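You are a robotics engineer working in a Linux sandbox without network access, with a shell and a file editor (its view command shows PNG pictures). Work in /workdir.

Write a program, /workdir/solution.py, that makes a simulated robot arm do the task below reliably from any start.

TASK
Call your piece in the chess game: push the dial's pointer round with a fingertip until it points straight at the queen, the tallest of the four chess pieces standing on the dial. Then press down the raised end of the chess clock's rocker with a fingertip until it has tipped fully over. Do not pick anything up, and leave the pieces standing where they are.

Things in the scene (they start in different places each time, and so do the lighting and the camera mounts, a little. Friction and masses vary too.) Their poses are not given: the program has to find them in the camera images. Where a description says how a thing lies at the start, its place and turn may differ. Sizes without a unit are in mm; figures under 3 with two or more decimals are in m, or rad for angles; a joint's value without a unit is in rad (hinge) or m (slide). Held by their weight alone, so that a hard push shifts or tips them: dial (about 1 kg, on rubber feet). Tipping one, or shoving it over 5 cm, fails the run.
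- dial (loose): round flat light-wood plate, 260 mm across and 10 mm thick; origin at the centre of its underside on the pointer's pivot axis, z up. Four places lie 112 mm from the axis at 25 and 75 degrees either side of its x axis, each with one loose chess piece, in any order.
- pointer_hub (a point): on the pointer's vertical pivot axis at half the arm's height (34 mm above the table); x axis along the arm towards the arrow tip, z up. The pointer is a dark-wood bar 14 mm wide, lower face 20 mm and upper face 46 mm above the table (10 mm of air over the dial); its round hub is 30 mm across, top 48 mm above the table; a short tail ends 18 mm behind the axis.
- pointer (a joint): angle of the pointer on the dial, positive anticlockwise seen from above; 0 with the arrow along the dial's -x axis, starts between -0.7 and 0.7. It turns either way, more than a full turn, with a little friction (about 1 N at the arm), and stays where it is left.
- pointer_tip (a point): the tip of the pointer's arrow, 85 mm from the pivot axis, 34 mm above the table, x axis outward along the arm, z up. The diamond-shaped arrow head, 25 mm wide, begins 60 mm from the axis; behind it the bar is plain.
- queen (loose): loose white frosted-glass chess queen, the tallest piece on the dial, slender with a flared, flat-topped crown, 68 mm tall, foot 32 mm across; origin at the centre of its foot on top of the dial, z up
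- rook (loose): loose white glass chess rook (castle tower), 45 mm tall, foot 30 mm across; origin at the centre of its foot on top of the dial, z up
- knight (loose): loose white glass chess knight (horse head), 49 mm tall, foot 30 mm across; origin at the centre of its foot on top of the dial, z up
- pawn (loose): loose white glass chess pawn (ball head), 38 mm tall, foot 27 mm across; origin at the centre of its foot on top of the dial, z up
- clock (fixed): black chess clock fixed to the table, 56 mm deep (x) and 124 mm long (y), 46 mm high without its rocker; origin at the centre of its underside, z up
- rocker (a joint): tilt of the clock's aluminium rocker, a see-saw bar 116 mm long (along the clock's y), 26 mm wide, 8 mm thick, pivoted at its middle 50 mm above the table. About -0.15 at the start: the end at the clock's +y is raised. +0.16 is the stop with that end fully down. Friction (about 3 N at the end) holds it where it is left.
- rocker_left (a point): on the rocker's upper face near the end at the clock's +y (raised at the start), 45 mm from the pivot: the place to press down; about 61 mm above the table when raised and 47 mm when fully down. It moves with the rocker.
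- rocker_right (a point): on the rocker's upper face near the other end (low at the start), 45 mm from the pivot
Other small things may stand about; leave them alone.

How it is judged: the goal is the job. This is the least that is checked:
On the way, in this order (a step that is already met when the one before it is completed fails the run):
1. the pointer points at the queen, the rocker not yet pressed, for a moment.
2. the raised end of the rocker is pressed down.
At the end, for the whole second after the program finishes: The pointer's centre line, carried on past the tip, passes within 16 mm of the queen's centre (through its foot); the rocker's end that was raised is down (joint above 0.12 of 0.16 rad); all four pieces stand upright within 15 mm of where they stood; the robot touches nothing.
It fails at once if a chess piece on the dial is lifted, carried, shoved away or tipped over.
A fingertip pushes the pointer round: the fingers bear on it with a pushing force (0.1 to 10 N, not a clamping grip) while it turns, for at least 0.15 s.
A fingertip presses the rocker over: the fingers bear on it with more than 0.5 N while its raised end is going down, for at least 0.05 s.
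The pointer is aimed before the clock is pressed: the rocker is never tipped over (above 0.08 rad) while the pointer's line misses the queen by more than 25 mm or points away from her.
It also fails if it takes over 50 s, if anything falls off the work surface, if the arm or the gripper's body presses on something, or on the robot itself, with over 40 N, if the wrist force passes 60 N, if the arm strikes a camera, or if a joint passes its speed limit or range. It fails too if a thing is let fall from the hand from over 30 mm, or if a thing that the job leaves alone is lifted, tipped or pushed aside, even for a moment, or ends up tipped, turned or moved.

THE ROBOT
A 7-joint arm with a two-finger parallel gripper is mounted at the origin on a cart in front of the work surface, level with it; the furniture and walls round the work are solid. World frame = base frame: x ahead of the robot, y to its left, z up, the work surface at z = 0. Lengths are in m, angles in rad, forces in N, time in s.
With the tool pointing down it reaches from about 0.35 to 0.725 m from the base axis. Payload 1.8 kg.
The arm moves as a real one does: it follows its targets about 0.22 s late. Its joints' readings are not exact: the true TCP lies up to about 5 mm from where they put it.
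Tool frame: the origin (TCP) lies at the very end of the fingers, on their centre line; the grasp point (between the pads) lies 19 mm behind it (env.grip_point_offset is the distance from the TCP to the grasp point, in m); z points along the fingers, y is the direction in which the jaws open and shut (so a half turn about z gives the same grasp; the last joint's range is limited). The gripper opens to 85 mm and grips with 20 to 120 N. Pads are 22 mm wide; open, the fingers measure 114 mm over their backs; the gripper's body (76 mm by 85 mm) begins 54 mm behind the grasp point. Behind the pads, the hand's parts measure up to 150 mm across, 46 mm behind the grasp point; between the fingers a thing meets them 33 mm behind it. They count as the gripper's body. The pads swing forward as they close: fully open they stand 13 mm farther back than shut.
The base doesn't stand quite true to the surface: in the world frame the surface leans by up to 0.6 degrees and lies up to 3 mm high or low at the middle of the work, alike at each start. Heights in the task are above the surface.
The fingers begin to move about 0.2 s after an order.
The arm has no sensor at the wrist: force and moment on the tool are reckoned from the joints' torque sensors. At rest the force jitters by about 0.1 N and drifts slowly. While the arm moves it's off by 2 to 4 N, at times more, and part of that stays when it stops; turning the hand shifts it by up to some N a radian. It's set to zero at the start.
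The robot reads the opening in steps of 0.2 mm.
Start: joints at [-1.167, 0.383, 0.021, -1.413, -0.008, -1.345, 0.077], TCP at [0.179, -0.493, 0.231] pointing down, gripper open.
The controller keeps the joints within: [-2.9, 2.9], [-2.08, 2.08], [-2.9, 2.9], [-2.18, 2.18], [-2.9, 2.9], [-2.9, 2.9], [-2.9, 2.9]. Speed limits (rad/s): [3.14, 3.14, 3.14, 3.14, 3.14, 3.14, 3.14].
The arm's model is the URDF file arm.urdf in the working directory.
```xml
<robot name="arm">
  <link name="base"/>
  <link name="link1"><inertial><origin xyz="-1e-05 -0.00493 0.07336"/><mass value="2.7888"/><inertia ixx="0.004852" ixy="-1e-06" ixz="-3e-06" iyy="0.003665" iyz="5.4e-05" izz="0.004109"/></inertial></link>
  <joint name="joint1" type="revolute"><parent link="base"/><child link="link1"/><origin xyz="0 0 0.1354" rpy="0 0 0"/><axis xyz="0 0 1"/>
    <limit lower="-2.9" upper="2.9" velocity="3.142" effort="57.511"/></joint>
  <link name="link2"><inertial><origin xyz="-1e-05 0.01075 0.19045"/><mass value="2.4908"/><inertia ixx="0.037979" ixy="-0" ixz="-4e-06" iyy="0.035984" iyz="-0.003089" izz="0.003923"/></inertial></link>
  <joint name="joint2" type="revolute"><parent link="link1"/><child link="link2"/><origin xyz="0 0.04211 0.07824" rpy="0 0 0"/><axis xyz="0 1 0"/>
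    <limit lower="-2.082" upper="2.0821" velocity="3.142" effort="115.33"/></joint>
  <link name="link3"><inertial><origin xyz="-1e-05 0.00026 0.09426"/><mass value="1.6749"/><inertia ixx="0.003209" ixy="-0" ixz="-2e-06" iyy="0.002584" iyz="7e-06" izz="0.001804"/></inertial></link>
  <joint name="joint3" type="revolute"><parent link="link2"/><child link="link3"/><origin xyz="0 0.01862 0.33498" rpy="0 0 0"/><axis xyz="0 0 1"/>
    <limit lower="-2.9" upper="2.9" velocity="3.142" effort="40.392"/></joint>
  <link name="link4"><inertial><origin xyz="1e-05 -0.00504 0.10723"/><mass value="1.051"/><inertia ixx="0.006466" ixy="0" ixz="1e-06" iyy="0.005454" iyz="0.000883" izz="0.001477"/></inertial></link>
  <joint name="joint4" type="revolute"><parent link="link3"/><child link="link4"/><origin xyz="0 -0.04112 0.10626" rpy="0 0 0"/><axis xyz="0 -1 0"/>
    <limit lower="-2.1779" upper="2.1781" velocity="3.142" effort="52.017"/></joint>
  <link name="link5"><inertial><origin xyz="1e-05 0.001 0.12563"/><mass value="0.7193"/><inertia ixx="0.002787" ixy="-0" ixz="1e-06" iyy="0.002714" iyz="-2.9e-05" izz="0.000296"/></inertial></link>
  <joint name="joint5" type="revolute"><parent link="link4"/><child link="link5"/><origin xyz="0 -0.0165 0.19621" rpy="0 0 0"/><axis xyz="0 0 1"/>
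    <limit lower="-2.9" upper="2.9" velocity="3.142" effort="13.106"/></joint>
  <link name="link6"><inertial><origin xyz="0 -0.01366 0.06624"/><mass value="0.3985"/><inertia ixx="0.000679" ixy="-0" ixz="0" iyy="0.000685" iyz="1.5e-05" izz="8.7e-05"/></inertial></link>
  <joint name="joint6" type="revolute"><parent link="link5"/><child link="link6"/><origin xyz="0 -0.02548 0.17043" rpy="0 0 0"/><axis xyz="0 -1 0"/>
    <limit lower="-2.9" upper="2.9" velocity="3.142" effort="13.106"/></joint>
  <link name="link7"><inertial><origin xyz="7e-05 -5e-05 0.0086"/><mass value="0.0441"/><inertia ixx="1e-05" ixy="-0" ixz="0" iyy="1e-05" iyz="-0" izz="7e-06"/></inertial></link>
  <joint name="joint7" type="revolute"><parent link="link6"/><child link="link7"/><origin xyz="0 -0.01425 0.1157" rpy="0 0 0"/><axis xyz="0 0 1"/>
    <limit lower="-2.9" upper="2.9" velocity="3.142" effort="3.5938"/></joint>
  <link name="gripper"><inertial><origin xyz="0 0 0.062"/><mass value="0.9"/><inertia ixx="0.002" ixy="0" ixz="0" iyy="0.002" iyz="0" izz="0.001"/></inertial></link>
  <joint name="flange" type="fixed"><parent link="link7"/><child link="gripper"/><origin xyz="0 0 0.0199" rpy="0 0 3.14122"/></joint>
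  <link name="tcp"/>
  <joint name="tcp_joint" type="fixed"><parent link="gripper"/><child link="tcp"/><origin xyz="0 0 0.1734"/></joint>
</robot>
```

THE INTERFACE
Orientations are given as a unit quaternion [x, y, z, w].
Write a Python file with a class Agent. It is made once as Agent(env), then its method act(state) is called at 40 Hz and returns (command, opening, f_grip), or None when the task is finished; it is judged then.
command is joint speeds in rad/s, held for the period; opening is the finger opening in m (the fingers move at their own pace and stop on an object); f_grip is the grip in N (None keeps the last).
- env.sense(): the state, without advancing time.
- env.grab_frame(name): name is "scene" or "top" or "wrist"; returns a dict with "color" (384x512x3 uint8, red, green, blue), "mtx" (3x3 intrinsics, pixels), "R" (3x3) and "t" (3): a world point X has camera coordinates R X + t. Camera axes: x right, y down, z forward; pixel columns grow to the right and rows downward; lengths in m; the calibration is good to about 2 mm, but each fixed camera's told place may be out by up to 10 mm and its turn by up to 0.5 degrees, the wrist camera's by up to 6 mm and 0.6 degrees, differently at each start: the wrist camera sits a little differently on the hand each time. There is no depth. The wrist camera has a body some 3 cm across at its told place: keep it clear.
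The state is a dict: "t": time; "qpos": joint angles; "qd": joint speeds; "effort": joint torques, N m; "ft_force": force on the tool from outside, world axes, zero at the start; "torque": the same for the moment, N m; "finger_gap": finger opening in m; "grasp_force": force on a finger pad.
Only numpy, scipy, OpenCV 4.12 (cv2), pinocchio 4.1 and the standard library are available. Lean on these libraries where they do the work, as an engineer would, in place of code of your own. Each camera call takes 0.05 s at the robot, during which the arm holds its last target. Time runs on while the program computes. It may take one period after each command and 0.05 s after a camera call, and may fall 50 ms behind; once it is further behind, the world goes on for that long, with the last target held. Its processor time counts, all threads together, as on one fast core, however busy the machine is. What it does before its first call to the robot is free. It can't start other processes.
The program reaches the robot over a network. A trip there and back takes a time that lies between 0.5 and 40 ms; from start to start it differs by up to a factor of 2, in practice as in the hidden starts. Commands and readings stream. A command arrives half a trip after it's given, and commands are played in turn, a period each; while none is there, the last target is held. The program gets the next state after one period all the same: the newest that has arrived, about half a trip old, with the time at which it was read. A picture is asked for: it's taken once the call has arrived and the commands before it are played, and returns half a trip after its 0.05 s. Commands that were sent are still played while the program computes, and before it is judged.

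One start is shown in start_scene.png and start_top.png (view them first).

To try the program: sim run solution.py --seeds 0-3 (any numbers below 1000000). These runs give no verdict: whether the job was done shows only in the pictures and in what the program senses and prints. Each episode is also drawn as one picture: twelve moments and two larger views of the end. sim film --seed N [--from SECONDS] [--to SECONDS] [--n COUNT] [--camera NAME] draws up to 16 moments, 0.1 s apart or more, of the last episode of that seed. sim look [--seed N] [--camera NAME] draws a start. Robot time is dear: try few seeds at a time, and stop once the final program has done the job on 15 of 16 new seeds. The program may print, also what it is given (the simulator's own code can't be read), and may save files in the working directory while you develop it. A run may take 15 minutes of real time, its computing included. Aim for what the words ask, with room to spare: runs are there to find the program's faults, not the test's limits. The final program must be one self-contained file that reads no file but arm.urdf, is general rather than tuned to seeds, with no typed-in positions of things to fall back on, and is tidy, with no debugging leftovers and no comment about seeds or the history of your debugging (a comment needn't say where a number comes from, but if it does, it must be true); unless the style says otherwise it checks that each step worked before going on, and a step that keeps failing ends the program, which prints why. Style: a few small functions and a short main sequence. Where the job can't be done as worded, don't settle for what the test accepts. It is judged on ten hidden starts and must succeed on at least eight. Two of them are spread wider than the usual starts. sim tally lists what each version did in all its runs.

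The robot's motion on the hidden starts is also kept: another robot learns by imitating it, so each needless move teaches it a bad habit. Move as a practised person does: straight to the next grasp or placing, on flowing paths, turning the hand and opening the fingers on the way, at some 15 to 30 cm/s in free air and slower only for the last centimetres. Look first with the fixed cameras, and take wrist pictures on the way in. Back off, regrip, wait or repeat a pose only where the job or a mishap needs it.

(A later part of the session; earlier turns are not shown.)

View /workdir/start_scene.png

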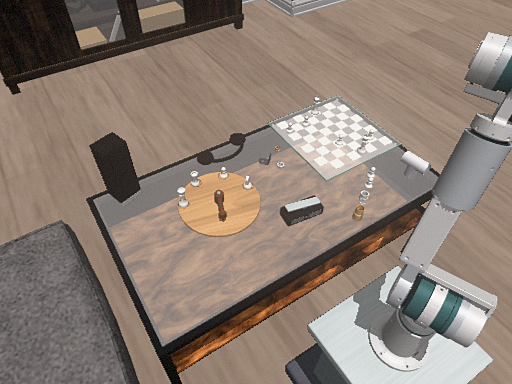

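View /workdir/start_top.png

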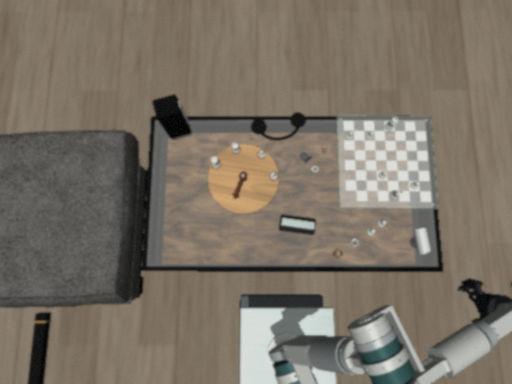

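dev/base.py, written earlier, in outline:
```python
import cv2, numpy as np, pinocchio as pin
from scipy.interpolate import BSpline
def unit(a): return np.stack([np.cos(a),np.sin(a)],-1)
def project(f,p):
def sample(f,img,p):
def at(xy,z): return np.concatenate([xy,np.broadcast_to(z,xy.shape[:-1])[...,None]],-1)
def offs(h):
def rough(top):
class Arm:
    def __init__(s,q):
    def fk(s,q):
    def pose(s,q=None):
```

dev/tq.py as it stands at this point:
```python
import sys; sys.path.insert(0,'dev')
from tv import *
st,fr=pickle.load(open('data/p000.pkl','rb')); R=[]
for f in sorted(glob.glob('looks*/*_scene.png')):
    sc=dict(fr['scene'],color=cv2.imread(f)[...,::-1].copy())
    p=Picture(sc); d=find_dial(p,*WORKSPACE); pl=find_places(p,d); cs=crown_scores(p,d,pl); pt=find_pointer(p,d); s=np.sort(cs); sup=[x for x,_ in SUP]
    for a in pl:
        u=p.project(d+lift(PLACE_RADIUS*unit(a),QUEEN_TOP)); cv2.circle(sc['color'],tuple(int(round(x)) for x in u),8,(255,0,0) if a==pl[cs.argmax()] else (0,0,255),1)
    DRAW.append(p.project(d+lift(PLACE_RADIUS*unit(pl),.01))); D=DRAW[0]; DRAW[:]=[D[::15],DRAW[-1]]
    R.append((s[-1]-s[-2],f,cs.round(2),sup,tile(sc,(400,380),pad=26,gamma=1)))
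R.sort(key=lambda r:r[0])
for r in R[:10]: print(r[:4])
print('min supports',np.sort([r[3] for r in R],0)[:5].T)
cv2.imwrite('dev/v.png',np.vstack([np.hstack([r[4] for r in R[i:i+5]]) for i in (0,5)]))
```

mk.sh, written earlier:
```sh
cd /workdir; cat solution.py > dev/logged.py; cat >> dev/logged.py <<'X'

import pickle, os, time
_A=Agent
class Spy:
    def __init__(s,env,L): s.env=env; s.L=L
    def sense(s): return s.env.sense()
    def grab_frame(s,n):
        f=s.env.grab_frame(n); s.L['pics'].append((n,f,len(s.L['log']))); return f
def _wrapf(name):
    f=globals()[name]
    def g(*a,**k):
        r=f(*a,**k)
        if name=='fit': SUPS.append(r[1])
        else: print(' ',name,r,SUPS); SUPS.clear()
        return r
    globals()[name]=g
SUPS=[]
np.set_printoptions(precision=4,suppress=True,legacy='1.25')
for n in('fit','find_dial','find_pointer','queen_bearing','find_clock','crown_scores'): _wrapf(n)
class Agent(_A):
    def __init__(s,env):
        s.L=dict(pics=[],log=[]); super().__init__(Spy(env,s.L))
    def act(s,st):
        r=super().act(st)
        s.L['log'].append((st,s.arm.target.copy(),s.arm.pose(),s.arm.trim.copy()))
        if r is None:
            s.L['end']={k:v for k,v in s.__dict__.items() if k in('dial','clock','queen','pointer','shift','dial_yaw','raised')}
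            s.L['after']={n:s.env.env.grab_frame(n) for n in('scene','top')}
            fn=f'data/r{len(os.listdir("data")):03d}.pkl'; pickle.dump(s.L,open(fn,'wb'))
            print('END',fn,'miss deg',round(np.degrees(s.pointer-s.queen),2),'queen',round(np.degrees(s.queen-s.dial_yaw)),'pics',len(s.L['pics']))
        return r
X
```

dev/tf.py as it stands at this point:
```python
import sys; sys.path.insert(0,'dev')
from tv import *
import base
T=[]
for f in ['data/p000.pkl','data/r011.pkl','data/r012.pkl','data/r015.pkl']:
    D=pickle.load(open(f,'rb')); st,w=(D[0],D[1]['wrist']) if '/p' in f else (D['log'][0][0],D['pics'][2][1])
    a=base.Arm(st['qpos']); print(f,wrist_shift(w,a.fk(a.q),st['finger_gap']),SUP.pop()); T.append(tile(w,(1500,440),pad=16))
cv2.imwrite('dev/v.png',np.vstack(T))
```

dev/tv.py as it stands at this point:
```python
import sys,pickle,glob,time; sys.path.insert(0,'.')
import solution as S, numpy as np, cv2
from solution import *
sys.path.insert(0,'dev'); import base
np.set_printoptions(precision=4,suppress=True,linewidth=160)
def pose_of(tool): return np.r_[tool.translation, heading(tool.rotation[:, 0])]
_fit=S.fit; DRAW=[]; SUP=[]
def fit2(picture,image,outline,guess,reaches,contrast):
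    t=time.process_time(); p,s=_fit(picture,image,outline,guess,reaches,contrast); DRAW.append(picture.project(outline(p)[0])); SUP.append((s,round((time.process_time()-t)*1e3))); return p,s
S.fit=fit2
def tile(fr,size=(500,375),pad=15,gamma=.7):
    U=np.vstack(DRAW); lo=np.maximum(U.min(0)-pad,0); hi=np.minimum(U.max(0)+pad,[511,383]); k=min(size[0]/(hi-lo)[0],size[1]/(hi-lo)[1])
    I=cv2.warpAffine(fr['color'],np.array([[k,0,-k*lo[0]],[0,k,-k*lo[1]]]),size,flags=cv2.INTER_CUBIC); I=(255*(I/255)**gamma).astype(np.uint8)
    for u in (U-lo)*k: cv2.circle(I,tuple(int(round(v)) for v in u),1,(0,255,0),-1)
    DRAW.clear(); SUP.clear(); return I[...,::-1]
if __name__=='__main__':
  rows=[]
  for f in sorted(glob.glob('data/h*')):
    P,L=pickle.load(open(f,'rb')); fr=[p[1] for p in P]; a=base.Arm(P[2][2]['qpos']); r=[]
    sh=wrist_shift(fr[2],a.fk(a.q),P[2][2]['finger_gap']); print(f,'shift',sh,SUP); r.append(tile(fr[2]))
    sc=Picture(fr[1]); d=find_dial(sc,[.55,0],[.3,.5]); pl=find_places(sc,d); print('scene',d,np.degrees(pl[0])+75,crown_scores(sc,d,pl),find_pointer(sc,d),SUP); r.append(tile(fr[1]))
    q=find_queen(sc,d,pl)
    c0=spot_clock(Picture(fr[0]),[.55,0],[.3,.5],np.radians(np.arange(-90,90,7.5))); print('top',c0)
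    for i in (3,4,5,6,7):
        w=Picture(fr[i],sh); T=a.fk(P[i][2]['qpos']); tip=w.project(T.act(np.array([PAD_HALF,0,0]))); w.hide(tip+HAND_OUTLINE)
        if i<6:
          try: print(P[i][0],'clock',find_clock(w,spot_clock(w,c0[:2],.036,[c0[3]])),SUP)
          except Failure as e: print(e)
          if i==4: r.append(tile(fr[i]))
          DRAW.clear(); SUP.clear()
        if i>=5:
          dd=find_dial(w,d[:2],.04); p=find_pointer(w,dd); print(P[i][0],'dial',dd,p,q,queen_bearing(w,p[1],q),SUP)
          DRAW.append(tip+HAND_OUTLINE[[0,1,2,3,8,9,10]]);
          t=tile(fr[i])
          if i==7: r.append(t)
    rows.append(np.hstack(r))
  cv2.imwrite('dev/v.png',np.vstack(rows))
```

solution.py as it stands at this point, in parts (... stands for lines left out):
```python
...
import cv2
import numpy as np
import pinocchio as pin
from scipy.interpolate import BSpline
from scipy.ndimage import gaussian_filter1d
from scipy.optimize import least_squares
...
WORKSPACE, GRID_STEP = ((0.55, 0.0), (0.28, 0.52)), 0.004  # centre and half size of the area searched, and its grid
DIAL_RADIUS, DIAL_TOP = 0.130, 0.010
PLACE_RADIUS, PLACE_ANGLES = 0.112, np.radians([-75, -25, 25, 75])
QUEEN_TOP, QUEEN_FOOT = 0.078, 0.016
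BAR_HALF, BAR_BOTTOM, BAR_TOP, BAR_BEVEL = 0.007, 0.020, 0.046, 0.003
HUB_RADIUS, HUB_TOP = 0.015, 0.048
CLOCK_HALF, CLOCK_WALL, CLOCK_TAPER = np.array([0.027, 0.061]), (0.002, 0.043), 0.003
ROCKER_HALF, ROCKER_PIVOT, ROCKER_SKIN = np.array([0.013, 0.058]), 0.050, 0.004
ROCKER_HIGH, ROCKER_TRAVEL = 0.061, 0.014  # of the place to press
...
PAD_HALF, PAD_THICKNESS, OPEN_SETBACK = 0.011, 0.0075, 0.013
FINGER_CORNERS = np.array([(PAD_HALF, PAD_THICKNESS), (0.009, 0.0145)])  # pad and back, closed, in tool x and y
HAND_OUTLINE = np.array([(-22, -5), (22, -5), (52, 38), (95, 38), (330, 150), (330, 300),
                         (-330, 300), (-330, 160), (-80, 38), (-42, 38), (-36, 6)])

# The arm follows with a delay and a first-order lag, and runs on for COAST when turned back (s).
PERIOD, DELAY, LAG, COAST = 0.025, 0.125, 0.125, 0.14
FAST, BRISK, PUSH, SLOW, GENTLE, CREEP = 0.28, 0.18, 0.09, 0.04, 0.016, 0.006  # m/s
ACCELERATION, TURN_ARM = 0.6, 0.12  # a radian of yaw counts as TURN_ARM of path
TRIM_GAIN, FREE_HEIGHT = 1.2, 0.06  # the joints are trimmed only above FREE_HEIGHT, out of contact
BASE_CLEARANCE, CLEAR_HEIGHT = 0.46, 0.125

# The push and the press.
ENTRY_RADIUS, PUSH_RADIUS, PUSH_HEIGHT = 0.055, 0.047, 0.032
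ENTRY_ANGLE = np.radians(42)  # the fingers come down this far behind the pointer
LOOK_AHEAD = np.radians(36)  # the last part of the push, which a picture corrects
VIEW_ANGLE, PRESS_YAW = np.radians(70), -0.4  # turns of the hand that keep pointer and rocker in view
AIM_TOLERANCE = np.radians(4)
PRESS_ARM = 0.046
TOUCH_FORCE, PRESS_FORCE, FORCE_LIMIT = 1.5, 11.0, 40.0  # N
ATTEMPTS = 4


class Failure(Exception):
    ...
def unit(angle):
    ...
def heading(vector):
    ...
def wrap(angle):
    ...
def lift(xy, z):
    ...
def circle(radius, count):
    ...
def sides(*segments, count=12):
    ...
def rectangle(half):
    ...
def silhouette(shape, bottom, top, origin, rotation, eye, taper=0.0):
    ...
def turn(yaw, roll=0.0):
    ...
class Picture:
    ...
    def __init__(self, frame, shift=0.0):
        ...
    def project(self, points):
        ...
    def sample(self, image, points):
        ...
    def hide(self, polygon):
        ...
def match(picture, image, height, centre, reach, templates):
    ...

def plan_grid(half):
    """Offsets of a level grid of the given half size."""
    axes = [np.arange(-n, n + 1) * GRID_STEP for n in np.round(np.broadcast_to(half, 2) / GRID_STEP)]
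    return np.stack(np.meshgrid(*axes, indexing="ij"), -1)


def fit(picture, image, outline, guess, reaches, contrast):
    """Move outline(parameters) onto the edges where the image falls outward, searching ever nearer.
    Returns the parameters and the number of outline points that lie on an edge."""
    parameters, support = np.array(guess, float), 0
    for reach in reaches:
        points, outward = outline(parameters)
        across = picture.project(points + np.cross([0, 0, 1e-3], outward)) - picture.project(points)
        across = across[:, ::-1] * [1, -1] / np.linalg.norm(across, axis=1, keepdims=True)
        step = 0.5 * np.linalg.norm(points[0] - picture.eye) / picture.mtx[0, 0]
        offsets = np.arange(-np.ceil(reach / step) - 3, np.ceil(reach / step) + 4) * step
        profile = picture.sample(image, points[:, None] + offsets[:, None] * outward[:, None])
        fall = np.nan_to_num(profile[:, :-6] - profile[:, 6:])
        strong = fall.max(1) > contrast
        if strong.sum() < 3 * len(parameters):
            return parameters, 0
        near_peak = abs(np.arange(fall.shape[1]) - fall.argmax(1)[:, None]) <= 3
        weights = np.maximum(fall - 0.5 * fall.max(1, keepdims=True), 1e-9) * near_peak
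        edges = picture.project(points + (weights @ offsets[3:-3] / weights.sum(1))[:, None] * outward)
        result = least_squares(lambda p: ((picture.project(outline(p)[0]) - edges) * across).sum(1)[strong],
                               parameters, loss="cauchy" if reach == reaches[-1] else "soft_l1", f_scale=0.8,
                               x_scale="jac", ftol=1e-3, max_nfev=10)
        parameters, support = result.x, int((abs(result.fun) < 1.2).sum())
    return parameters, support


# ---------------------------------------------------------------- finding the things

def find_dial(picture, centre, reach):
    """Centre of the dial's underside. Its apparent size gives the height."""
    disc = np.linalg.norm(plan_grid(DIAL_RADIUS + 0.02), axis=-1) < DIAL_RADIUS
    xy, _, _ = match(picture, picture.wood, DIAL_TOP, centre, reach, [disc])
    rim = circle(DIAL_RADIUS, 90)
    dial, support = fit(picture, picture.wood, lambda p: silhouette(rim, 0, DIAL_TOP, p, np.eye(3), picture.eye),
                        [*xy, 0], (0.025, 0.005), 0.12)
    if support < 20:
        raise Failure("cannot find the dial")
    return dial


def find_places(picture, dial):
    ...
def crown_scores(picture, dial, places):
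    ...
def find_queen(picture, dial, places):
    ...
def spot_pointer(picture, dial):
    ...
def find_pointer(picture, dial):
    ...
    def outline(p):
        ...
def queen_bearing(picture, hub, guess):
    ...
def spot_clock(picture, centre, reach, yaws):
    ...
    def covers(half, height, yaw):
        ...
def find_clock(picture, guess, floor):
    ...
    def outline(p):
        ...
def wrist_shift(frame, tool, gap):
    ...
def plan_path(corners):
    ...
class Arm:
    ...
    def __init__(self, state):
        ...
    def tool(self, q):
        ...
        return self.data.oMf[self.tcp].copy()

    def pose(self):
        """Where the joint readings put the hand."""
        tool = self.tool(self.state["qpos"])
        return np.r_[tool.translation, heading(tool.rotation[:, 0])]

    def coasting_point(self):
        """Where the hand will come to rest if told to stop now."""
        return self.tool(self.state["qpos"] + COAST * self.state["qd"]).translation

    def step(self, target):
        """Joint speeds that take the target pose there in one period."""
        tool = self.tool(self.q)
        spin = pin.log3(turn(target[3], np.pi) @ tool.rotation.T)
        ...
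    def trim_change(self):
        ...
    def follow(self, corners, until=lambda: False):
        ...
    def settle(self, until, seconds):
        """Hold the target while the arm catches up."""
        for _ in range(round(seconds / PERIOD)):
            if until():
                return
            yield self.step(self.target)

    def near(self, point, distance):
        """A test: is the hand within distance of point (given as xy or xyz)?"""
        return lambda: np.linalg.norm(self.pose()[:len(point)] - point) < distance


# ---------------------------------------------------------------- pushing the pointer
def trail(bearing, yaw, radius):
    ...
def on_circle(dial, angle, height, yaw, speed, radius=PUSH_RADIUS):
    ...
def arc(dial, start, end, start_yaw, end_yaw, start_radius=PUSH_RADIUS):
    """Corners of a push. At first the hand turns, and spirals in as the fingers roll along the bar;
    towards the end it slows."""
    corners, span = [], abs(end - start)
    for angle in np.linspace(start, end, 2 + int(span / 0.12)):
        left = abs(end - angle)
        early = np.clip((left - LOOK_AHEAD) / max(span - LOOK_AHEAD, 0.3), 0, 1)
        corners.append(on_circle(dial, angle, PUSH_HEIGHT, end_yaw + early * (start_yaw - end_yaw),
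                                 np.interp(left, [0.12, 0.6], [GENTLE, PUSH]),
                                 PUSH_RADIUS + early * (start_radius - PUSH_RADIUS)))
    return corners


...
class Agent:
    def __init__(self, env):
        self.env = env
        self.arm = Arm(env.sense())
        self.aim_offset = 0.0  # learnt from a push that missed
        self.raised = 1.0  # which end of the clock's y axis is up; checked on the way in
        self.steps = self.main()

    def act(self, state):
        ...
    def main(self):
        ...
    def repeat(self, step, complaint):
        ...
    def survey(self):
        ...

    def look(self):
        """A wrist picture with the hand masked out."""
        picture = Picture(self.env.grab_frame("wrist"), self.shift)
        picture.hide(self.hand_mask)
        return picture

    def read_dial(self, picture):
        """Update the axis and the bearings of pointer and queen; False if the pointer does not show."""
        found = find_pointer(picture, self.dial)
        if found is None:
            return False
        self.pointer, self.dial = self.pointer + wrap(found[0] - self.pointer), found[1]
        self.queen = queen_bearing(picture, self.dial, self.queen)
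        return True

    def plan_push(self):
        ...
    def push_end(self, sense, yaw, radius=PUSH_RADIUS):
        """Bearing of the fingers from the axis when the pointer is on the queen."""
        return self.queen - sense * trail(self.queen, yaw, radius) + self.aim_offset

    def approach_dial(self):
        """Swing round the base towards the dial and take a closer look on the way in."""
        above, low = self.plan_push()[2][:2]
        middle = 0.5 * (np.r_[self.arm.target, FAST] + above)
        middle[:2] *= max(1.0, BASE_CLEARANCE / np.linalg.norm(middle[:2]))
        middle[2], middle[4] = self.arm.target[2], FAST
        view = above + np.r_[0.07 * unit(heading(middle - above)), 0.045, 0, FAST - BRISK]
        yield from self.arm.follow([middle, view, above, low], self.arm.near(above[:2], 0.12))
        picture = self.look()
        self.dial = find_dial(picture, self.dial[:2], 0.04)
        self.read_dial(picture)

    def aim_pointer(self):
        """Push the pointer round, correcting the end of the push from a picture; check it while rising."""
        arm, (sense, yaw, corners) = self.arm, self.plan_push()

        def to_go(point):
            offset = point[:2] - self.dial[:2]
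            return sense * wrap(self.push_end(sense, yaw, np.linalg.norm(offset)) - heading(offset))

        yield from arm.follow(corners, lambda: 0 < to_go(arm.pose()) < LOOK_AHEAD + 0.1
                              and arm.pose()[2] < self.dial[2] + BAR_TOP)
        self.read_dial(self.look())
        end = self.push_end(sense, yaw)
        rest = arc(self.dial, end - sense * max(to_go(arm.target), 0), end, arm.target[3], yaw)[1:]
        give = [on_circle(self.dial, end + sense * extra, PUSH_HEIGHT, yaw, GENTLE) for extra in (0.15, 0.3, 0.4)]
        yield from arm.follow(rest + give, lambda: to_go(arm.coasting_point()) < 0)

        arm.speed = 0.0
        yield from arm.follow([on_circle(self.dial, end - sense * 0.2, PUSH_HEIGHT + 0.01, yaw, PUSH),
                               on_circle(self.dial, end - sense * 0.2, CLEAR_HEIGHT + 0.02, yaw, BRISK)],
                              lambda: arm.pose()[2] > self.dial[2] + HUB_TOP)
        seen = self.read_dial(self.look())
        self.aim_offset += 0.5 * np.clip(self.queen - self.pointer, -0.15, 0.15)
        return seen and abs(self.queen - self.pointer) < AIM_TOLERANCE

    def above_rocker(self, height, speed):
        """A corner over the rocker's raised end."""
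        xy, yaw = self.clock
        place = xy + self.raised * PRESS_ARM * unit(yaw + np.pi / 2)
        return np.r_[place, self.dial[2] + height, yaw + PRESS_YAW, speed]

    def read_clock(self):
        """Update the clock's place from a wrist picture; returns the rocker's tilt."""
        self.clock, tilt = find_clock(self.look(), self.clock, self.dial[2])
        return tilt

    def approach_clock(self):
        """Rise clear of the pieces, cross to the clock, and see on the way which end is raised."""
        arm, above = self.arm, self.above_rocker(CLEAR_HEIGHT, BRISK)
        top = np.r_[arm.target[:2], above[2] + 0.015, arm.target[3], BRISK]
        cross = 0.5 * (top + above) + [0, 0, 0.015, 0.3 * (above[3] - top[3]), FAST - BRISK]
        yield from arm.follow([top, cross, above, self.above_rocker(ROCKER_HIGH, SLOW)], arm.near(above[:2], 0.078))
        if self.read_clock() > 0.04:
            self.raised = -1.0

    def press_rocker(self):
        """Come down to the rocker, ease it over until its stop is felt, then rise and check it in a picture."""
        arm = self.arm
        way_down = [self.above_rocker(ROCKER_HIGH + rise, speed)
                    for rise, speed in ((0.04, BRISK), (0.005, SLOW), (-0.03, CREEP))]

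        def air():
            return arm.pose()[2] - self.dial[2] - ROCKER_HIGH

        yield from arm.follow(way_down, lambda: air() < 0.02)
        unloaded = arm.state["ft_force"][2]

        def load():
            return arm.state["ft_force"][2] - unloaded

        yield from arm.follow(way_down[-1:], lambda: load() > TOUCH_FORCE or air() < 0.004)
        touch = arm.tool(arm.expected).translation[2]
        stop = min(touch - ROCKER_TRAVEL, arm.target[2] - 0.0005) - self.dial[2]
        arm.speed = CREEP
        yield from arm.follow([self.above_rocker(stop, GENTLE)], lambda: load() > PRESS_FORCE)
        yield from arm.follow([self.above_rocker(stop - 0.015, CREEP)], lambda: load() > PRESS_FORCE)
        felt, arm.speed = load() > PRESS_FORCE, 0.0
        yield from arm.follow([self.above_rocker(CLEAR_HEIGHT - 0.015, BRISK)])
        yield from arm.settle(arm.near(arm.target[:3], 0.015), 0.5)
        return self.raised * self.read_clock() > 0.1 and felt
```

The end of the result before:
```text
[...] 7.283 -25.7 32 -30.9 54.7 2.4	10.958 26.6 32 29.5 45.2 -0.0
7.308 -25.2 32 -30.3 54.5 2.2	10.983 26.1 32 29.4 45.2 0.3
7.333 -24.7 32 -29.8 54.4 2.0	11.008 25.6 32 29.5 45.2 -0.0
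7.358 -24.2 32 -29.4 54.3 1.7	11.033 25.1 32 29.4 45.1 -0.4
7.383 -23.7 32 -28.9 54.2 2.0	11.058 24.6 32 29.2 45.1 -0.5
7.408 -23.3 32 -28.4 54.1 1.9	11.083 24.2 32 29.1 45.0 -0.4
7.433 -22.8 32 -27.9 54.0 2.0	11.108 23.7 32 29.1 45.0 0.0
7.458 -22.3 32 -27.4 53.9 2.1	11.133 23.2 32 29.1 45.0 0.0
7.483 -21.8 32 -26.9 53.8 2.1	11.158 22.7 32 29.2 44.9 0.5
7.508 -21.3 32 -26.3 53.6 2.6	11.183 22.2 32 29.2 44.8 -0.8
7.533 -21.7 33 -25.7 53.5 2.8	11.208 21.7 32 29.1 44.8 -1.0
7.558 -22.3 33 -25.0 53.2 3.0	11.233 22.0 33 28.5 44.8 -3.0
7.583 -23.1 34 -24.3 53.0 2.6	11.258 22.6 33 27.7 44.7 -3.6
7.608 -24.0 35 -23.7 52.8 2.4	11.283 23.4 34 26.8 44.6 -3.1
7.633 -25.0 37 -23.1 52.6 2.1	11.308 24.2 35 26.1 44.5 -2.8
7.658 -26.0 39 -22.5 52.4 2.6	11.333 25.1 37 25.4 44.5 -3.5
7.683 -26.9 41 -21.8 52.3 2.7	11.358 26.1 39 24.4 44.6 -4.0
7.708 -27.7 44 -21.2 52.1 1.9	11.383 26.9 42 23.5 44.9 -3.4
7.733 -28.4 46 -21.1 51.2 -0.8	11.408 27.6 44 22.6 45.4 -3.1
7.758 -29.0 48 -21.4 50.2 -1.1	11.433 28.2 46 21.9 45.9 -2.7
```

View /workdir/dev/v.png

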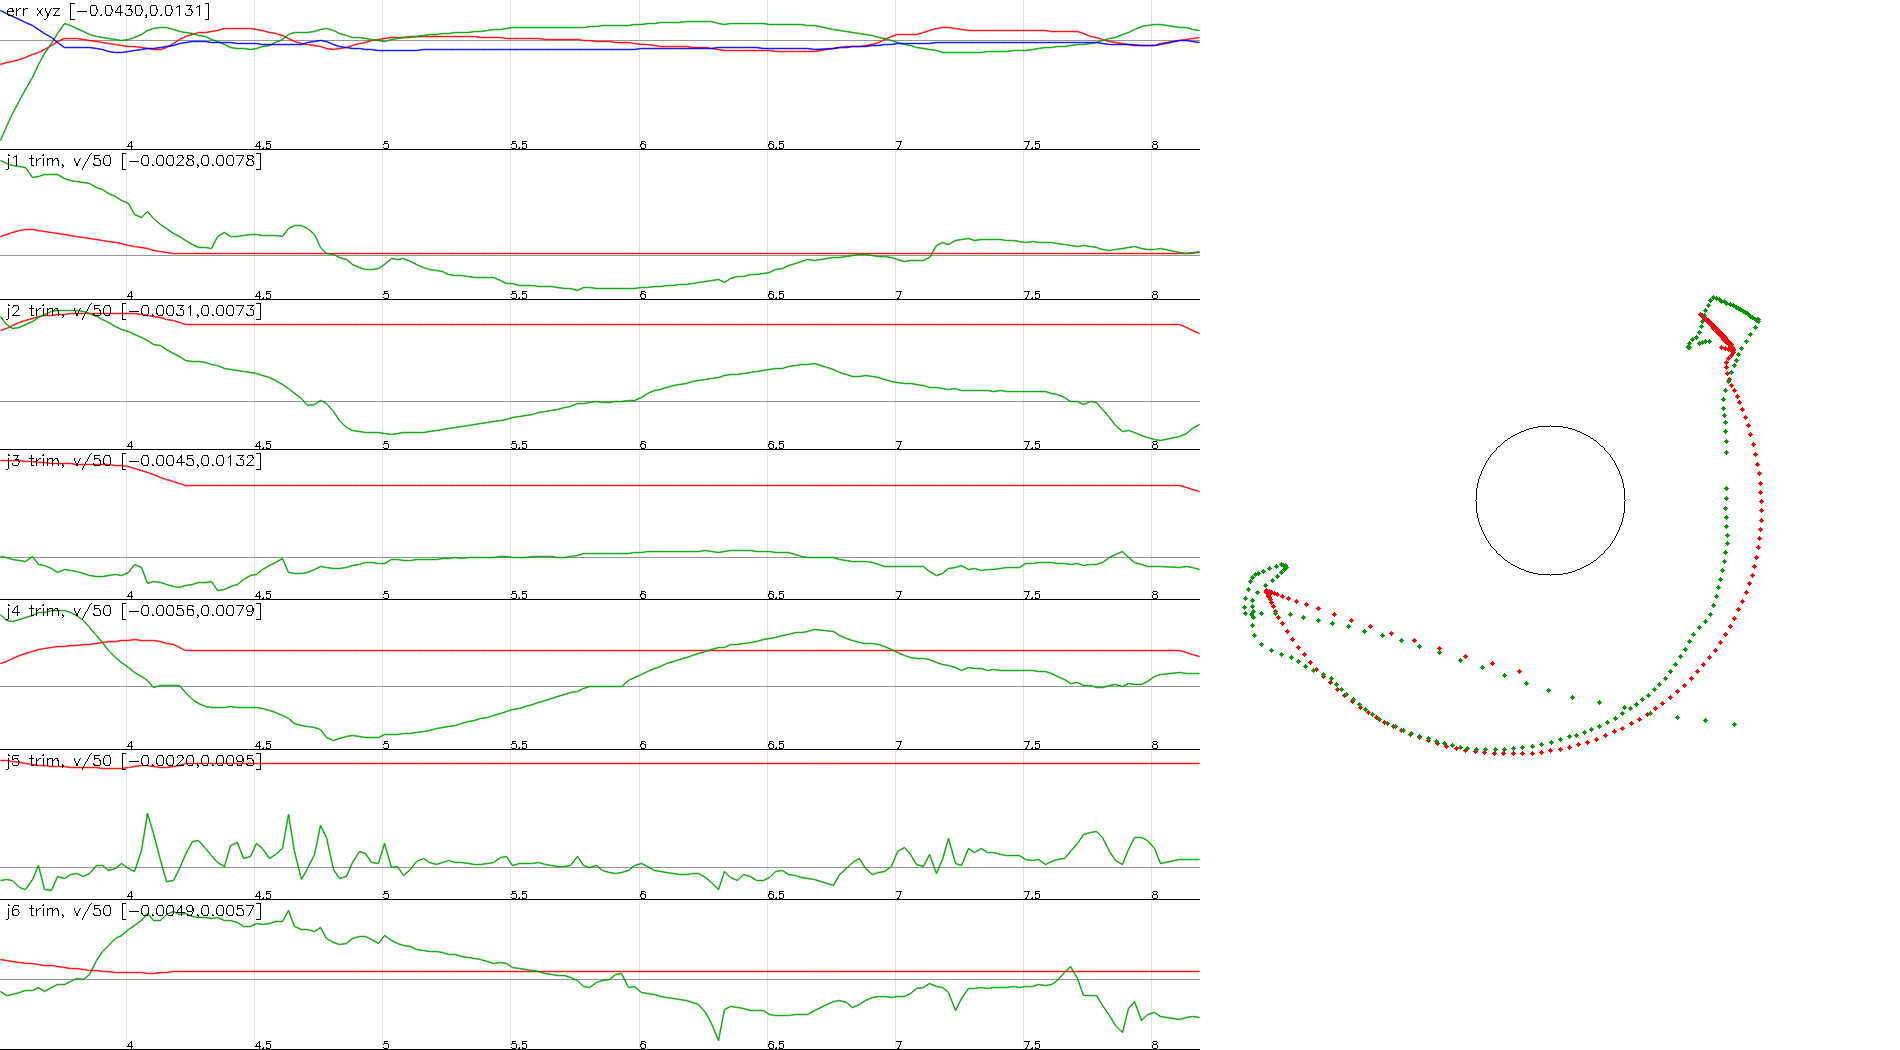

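```bash
cd /workdir; python - <<'E'
s=open('solution.py').read()
def rep(a,b):
    global s
    assert s.count(a)==1,a
    s=s.replace(a,b)
rep("def fit(picture, image, outline, guess, reaches, contrast):","def fit(picture, image, outline, guess, reaches, contrast, blur=1.0):")
rep("""    Returns the parameters and the number of outline points that lie on an edge.""","""    Returns the parameters and the number of outline points on an edge. blur widens the edges allowed.""")
rep("step = 0.5 * np.linalg","step = 0.5 * blur * np.linalg")
rep('"soft_l1", f_scale=0.8,\n                               x_scale','"soft_l1",\n                               f_scale=0.8 * blur, x_scale')
rep("(abs(result.fun) < 1.2)","(abs(result.fun) < 1.2 * blur)")
rep("def find_dial(picture, centre, reach):","def find_dial(picture, centre, reach, blur=1.0):")
rep("[*xy, 0], (0.025, 0.005), 0.12)","[*xy, 0], (0.025, 0.005), 0.12, blur)")
rep("""        picture = self.look()
        self.dial = find_dial(picture, self.dial[:2], 0.04)
        self.read_dial(picture)
""","""        yield from self.examine(self.locate_dial)
""")
rep("""    def read_dial(self, picture):""","""    def examine(self, reader):
        \"\"\"Read a wrist picture on the move; if that fails, stop and read a still one.\"\"\"
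        try:
            return reader(self.look())
        except Failure:
            yield from self.arm.halt()
            return reader(self.look())

    def locate_dial(self, picture):
        self.dial = find_dial(picture, self.dial[:2], 0.04, blur=2.0)
        self.read_dial(picture)

    def read_dial(self, picture):""")
rep("""    def read_clock(self):
        \"\"\"Update the clock's place from a wrist picture; returns the rocker's tilt.\"\"\"
        self.clock, tilt = find_clock(self.look(), self""","""    def read_clock(self, picture):
        \"\"\"Update the clock's place; returns the rocker's tilt.\"\"\"
        self.clock, tilt = find_clock(picture, self""")
rep("if self.read_clock() > 0.04:","if (yield from self.examine(self.read_clock)) > 0.04:")
rep("        return self.raised * self.read_clock() > 0.1 and felt","        tilt = yield from self.examine(self.read_clock)\n        return felt and self.raised * tilt > 0.1")
rep("""    def near(self, point""","""    def halt(self):
        \"\"\"Brake along the present heading and wait until the arm stands.\"\"\"
        if self.speed > CREEP:
            yield from self.follow([np.r_[self.target + 0.2 * self.velocity, self.speed]])
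        yield from self.settle(lambda: abs(self.state["qd"]).max() < 0.02, 0.6)

    def near(self, point""")
rep('''    def coasting_point(self):
        """Where the hand will come to rest if told to stop now."""
        return self.tool(self.state["qpos"] + COAST * self.state["qd"]).translation''','''    def point_after(self, seconds):
        """Where the hand will be at its present joint speeds."""
        return self.tool(self.state["qpos"] + seconds * self.state["qd"]).translation''')
rep("arm.coasting_point()","arm.point_after(COAST)")
rep('''        """A wrist picture with the hand masked out."""
        picture = Picture(self.env.grab_frame("wrist"), self.shift)
''','''        """A wrist picture, placed where the camera was in mid-exposure, with the hand masked out."""
        frame = self.env.grab_frame("wrist")
        travel = self.arm.point_after(PICTURE_AGE) - self.arm.point_after(0)
        picture = Picture(frame, self.shift + frame["R"] @ travel)
''')
rep("FAST, BRISK, PUSH","PICTURE_AGE = 0.008  # how long a wrist picture typically trails its told pose (s)\nFAST, BRISK, PUSH")
rep("self.aim_offset = 0.0  # learnt from a push that missed","self.aim_extra = 0.0  # how much farther to push, learnt from a push that missed")
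rep("return self.queen - sense * trail(self.queen, yaw, radius) + self.aim_offset","return self.queen + sense * (self.aim_extra - trail(self.queen, yaw, radius))")
rep("self.aim_offset += 0.5 * np.clip(self.queen - self.pointer, -0.15, 0.15)","self.aim_extra += 0.5 * np.clip(sense * (self.queen - self.pointer), -0.1, 0.1)")
rep("np.interp(left, [0.12, 0.6], [GENTLE, PUSH])","np.interp(left, [0.1, 0.8], [GENTLE, PUSH])")
rep("lambda: 0 < to_go(arm.pose()) < LOOK_AHEAD + 0.1\n                              and arm","lambda: 0 < to_go(arm.pose()) < LOOK_AHEAD\n                              and arm")
rep("LOOK_AHEAD = np.radians(36)","LOOK_AHEAD = np.radians(32)")
rep("AIM_TOLERANCE = np.radians(4)","AIM_TOLERANCE = np.radians(4.5)")
open('solution.py','w').write(s)
E
sed -i 's/def fit2(picture,image,outline,guess,reaches,contrast):/def fit2(picture,image,outline,*a):/; s/_fit(picture,image,outline,guess,reaches,contrast)/_fit(picture,image,outline,*a)/' dev/tv.py
python - <<'E'
import sys; sys.path.insert(0,'dev')
from tv import *
import base
for fn in ['data/r012.pkl','data/r019.pkl','data/r020.pkl','data/r024.pkl']:
    L=pickle.load(open(fn,'rb')); E=L['end']; pics=L['pics']; G=L['log']; a=base.Arm(G[0][0]['qpos'])
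    mask=Picture(pics[2][1],E['shift']).project(a.fk(a.q).act(np.array([PAD_HALF,0,0])))+HAND_OUTLINE
    for k in (1,7,11):
        o=[]
        fr=pics[3][1]; w=Picture(dict(fr,color=cv2.blur(fr['color'],(k,1))),E['shift']); w.hide(mask)
        for b in (1,2):
            try: d=find_dial(w,E['dial'][:2],.04,b); o.append(((1e3*(d-E['dial'])).round(1),SUP[-1][0]))
            except Failure: o.append('fail')
        fr=pics[-2][1]; w=Picture(dict(fr,color=cv2.blur(fr['color'],(k,1))),E['shift']); w.hide(mask)
        try: c,t=find_clock(w,E['clock'],E['dial'][2]); o.append(((1e3*(c[0]-E['clock'][0])).round(1),round(float(t),2),SUP[-1][0]))
        except Failure: o.append('fail')
        print(fn,k,*o)
E
awk 'length>120' solution.py; sh dev/mk.sh; cp dev/logged.py dev/inj2.py; cat >> dev/inj2.py <<'E'
_B=Agent
class Agent(_B):
    a=b=0
    def locate_dial(s,p):
        s.a+=1
        if s.a==1: raise Failure('injected')
        return super().locate_dial(p)
    def read_clock(s,p):
        s.b+=1
        if s.b==1: raise Failure('injected')
        return super().read_clock(p)
E
sim run dev/logged.py --seeds 3004 | grep -v queen_b; sim run dev/inj2.py --seeds 1002 | grep -v queen_b
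```

```text
data/r012.pkl 1 (array([-1.5,  2.5, -0. ]), 48) (array([-1.9,  2.6, -0.9]), 52) (array([ 0.7, -0.8]), -0.16, 74)
data/r012.pkl 7 (array([-1.5,  2.1, -0.4]), 32) (array([-14.9,   7.8, -33.9]), 27) (array([ 0.6, -1. ]), -0.17, 73)
data/r012.pkl 11 fail (array([-3.5,  3. , -4.7]), 48) (array([ 0.5, -1.4]), -0.16, 64)
data/r019.pkl 1 (array([-0.7,  4.3,  0.1]), 45) (array([-0.7,  4.4, -0.4]), 67) (array([-3. , -0.7]), -0.15, 52)
data/r019.pkl 7 (array([-0.8,  4.4, -0.2]), 26) (array([-0.7,  4.4, -0.4]), 66) (array([-3.3, -0.8]), -0.15, 54)
data/r019.pkl 11 (array([-0.8,  5.1, -0.7]), 20) (array([-0.6,  4.4, -0.3]), 64) (array([-3.3, -0.9]), -0.16, 56)
data/r020.pkl 1 (array([-2.9,  0.6, -0.1]), 49) (array([-2.8,  0.5, -0.1]), 49) (array([ 0.7, -0.9]), -0.15, 72)
data/r020.pkl 7 (array([-2.7,  0.3,  0.6]), 49) (array([-2.6,  0.4,  0.6]), 49) (array([ 0.7, -0.9]), -0.15, 73)
data/r020.pkl 11 (array([-1.7, -0.3,  2.8]), 28) (array([-2.4,  0.1,  1.2]), 49) (array([ 0.7, -1. ]), -0.15, 73)
data/r024.pkl 1 (array([3.3, 4.5, 0.1]), 27) (array([ 2.6,  3.8, -1. ]), 59) (array([-1.3, -2.1]), -0.16, 45)
data/r024.pkl 7 fail (array([ 2.6,  3.8, -0.9]), 54) (array([-1.2, -2.1]), -0.16, 45)
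data/r024.pkl 11 fail (array([ 2.7,  4. , -1.1]), 44) (array([-1.2, -2.1]), -0.16, 47)
seed 3004: ran (13.18 s)
  peaks (forces smoothed over 0.04 s; joint_speed as a share of its limit): {'wrist_N': 16.15, 'joint_speed': 0.28}
  printed:
      find_dial [ 0.5783  0.2552 -0.0033] [31, 81]
      crown_scores [-0.239   0.7047 -0.2797 -0.4459] []
      find_dial [ 0.585   0.2562 -0.0002] [59]
      find_pointer (2.661133953373211, array([ 0.5832,  0.2579, -0.0002])) [52]
      find_pointer (5.4726244460810625, array([ 0.5836,  0.2544, -0.0002])) [36]
      find_pointer (5.97339435887363, array([ 0.5829,  0.2547, -0.0002])) [52]
      find_clock ((array([ 0.5489, -0.0739]), 0.5746345147599972), -0.15335570246547287) [47]
      find_clock ((array([ 0.55  , -0.0732]), 0.5730929257696435), 0.1802835512429034) [63]
    Done: the pointer's line passes 0.0 mm from the queen, and the clock is pressed.
    END data/r025.pkl miss deg 0.01 queen -25 pics 8
seed 3004 drawn, picture: /workdir/pics/film_42_3004.png
1 run
seed 1002: ran (15.17 s)
  peaks (forces smoothed over 0.04 s; joint_speed as a share of its limit): {'wrist_N': 13.17, 'joint_speed': 0.4}
  printed:
      find_dial [ 0.5645  0.206  -0.0073] [31, 77]
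      crown_scores [-0.2413  0.5761 -0.1196 -0.1377] []
      find_dial [ 0.5641  0.2074 -0.0013] [55]
      find_pointer (2.788302865767837, array([ 0.5641,  0.2075, -0.0013])) [44]
      find_pointer (5.15601960713402, array([ 0.5659,  0.2063, -0.0013])) [34]
      find_pointer (5.715260098816063, array([ 0.5656,  0.2067, -0.0013])) [48]
      find_clock ((array([ 0.4923, -0.0076]), -0.2017328969917644), -0.17118919911507474) [47]
      find_clock ((array([ 0.4927, -0.0082]), -0.19727007139222713), 0.1758055971043523) [62]
    Done: the pointer's line passes 2.3 mm from the queen, and the clock is pressed.
    END data/r026.pkl miss deg -1.18 queen -24 pics 10
seed 1002 drawn, picture: /workdir/pics/film_43_1002.png
1 run
```

```bash
cd /workdir; python - <<'E'
s=open('solution.py').read()
def rep(a,b):
    global s
    assert s.count(a)==1,a
    s=s.replace(a,b)
rep("""    dial, support = fit(picture, picture.wood, lambda p: silhouette(rim, 0, DIAL_TOP, p, np.eye(3), picture.eye),
                        [*xy, 0], (0.025, 0.005), 0.12, blur)
""","""
    def outline(origin):
        return silhouette(rim, 0, DIAL_TOP, origin, np.eye(3), picture.eye)

    xy, _ = fit(picture, picture.wood, lambda p: outline(lift(p, 0)), xy, (0.02, 0.008), 0.12, blur)
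    dial, support = fit(picture, picture.wood, outline, lift(xy, 0), (0.006, 0.004), 0.12, blur)
""")
rep("""        self.dial = find_dial(picture, self.dial[:2], 0.04, blur=2.0)
""","""        dial = find_dial(picture, self.dial[:2], 0.04, blur=2.0)
        if abs(dial[2]) > 0.01:
            raise Failure("the dial does not seem to lie on the table")
        self.dial = dial
""")
open('solution.py','w').write(s)
E
python - <<'E'
import sys; sys.path.insert(0,'dev')
from tv import *
import base
R=[]; rng=np.random.default_rng(0)
for fn in sorted(glob.glob('data/r0*'))[3:-1]:
    L=pickle.load(open(fn,'rb')); E=L['end']; pics=L['pics']; G=L['log']; a=base.Arm(G[0][0]['qpos'])
    mask=Picture(pics[2][1],E['shift']).project(a.fk(a.q).act(np.array([PAD_HALF,0,0])))+HAND_OUTLINE
    for k in (1,5,7,9,11):
        fr=pics[3][1]; w=Picture(dict(fr,color=cv2.blur(fr['color'],(k,1))),E['shift']); w.hide(mask)
        for _ in range(3):
            try: d=find_dial(w,E['dial'][:2]+rng.uniform(-.025,.025,2),.04,2); R.append([*abs(1e3*(d-E['dial'])),SUP[-1][0],k])
            except Failure: print('fail',fn,k)
R=np.array(R); print(len(R)); [print(k,R[R[:,4]==k].max(0)[:3].round(1),R[R[:,4]==k][:,3].min()) for k in (1,5,7,9,11)]
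E
sed -i 's/D=DRAW\[0\]/D=DRAW[1]/' dev/tq.py; python dev/tq.py | cut -c1-120 | sed -n '1,3p;11,12p'
```

```text
270
1 [2.9 4.6 0.9] 46.0
5 [2.8 4.7 0.8] 45.0
7 [2.7 4.7 0.8] 45.0
9 [2.7 4.7 0.8] 45.0
11 [2.7 4.6 1.3] 44.0
(np.float32(0.5060587), 'looks2/279_scene.png', array([ 0.4 , -0.21, -0.11, -0.32], dtype=float32), [42, 74, 43])
(np.float32(0.52638483), 'looks/111_scene.png', array([-0.  , -0.29,  0.52, -0.47], dtype=float32), [77, 80, 55])
(np.float32(0.53162503), 'looks2/286_scene.png', array([-0.18,  0.51, -0.13, -0.02], dtype=float32), [52, 73, 59])
min supports [[36 36 37 37 37]
 [69 69 70 70 70]
```

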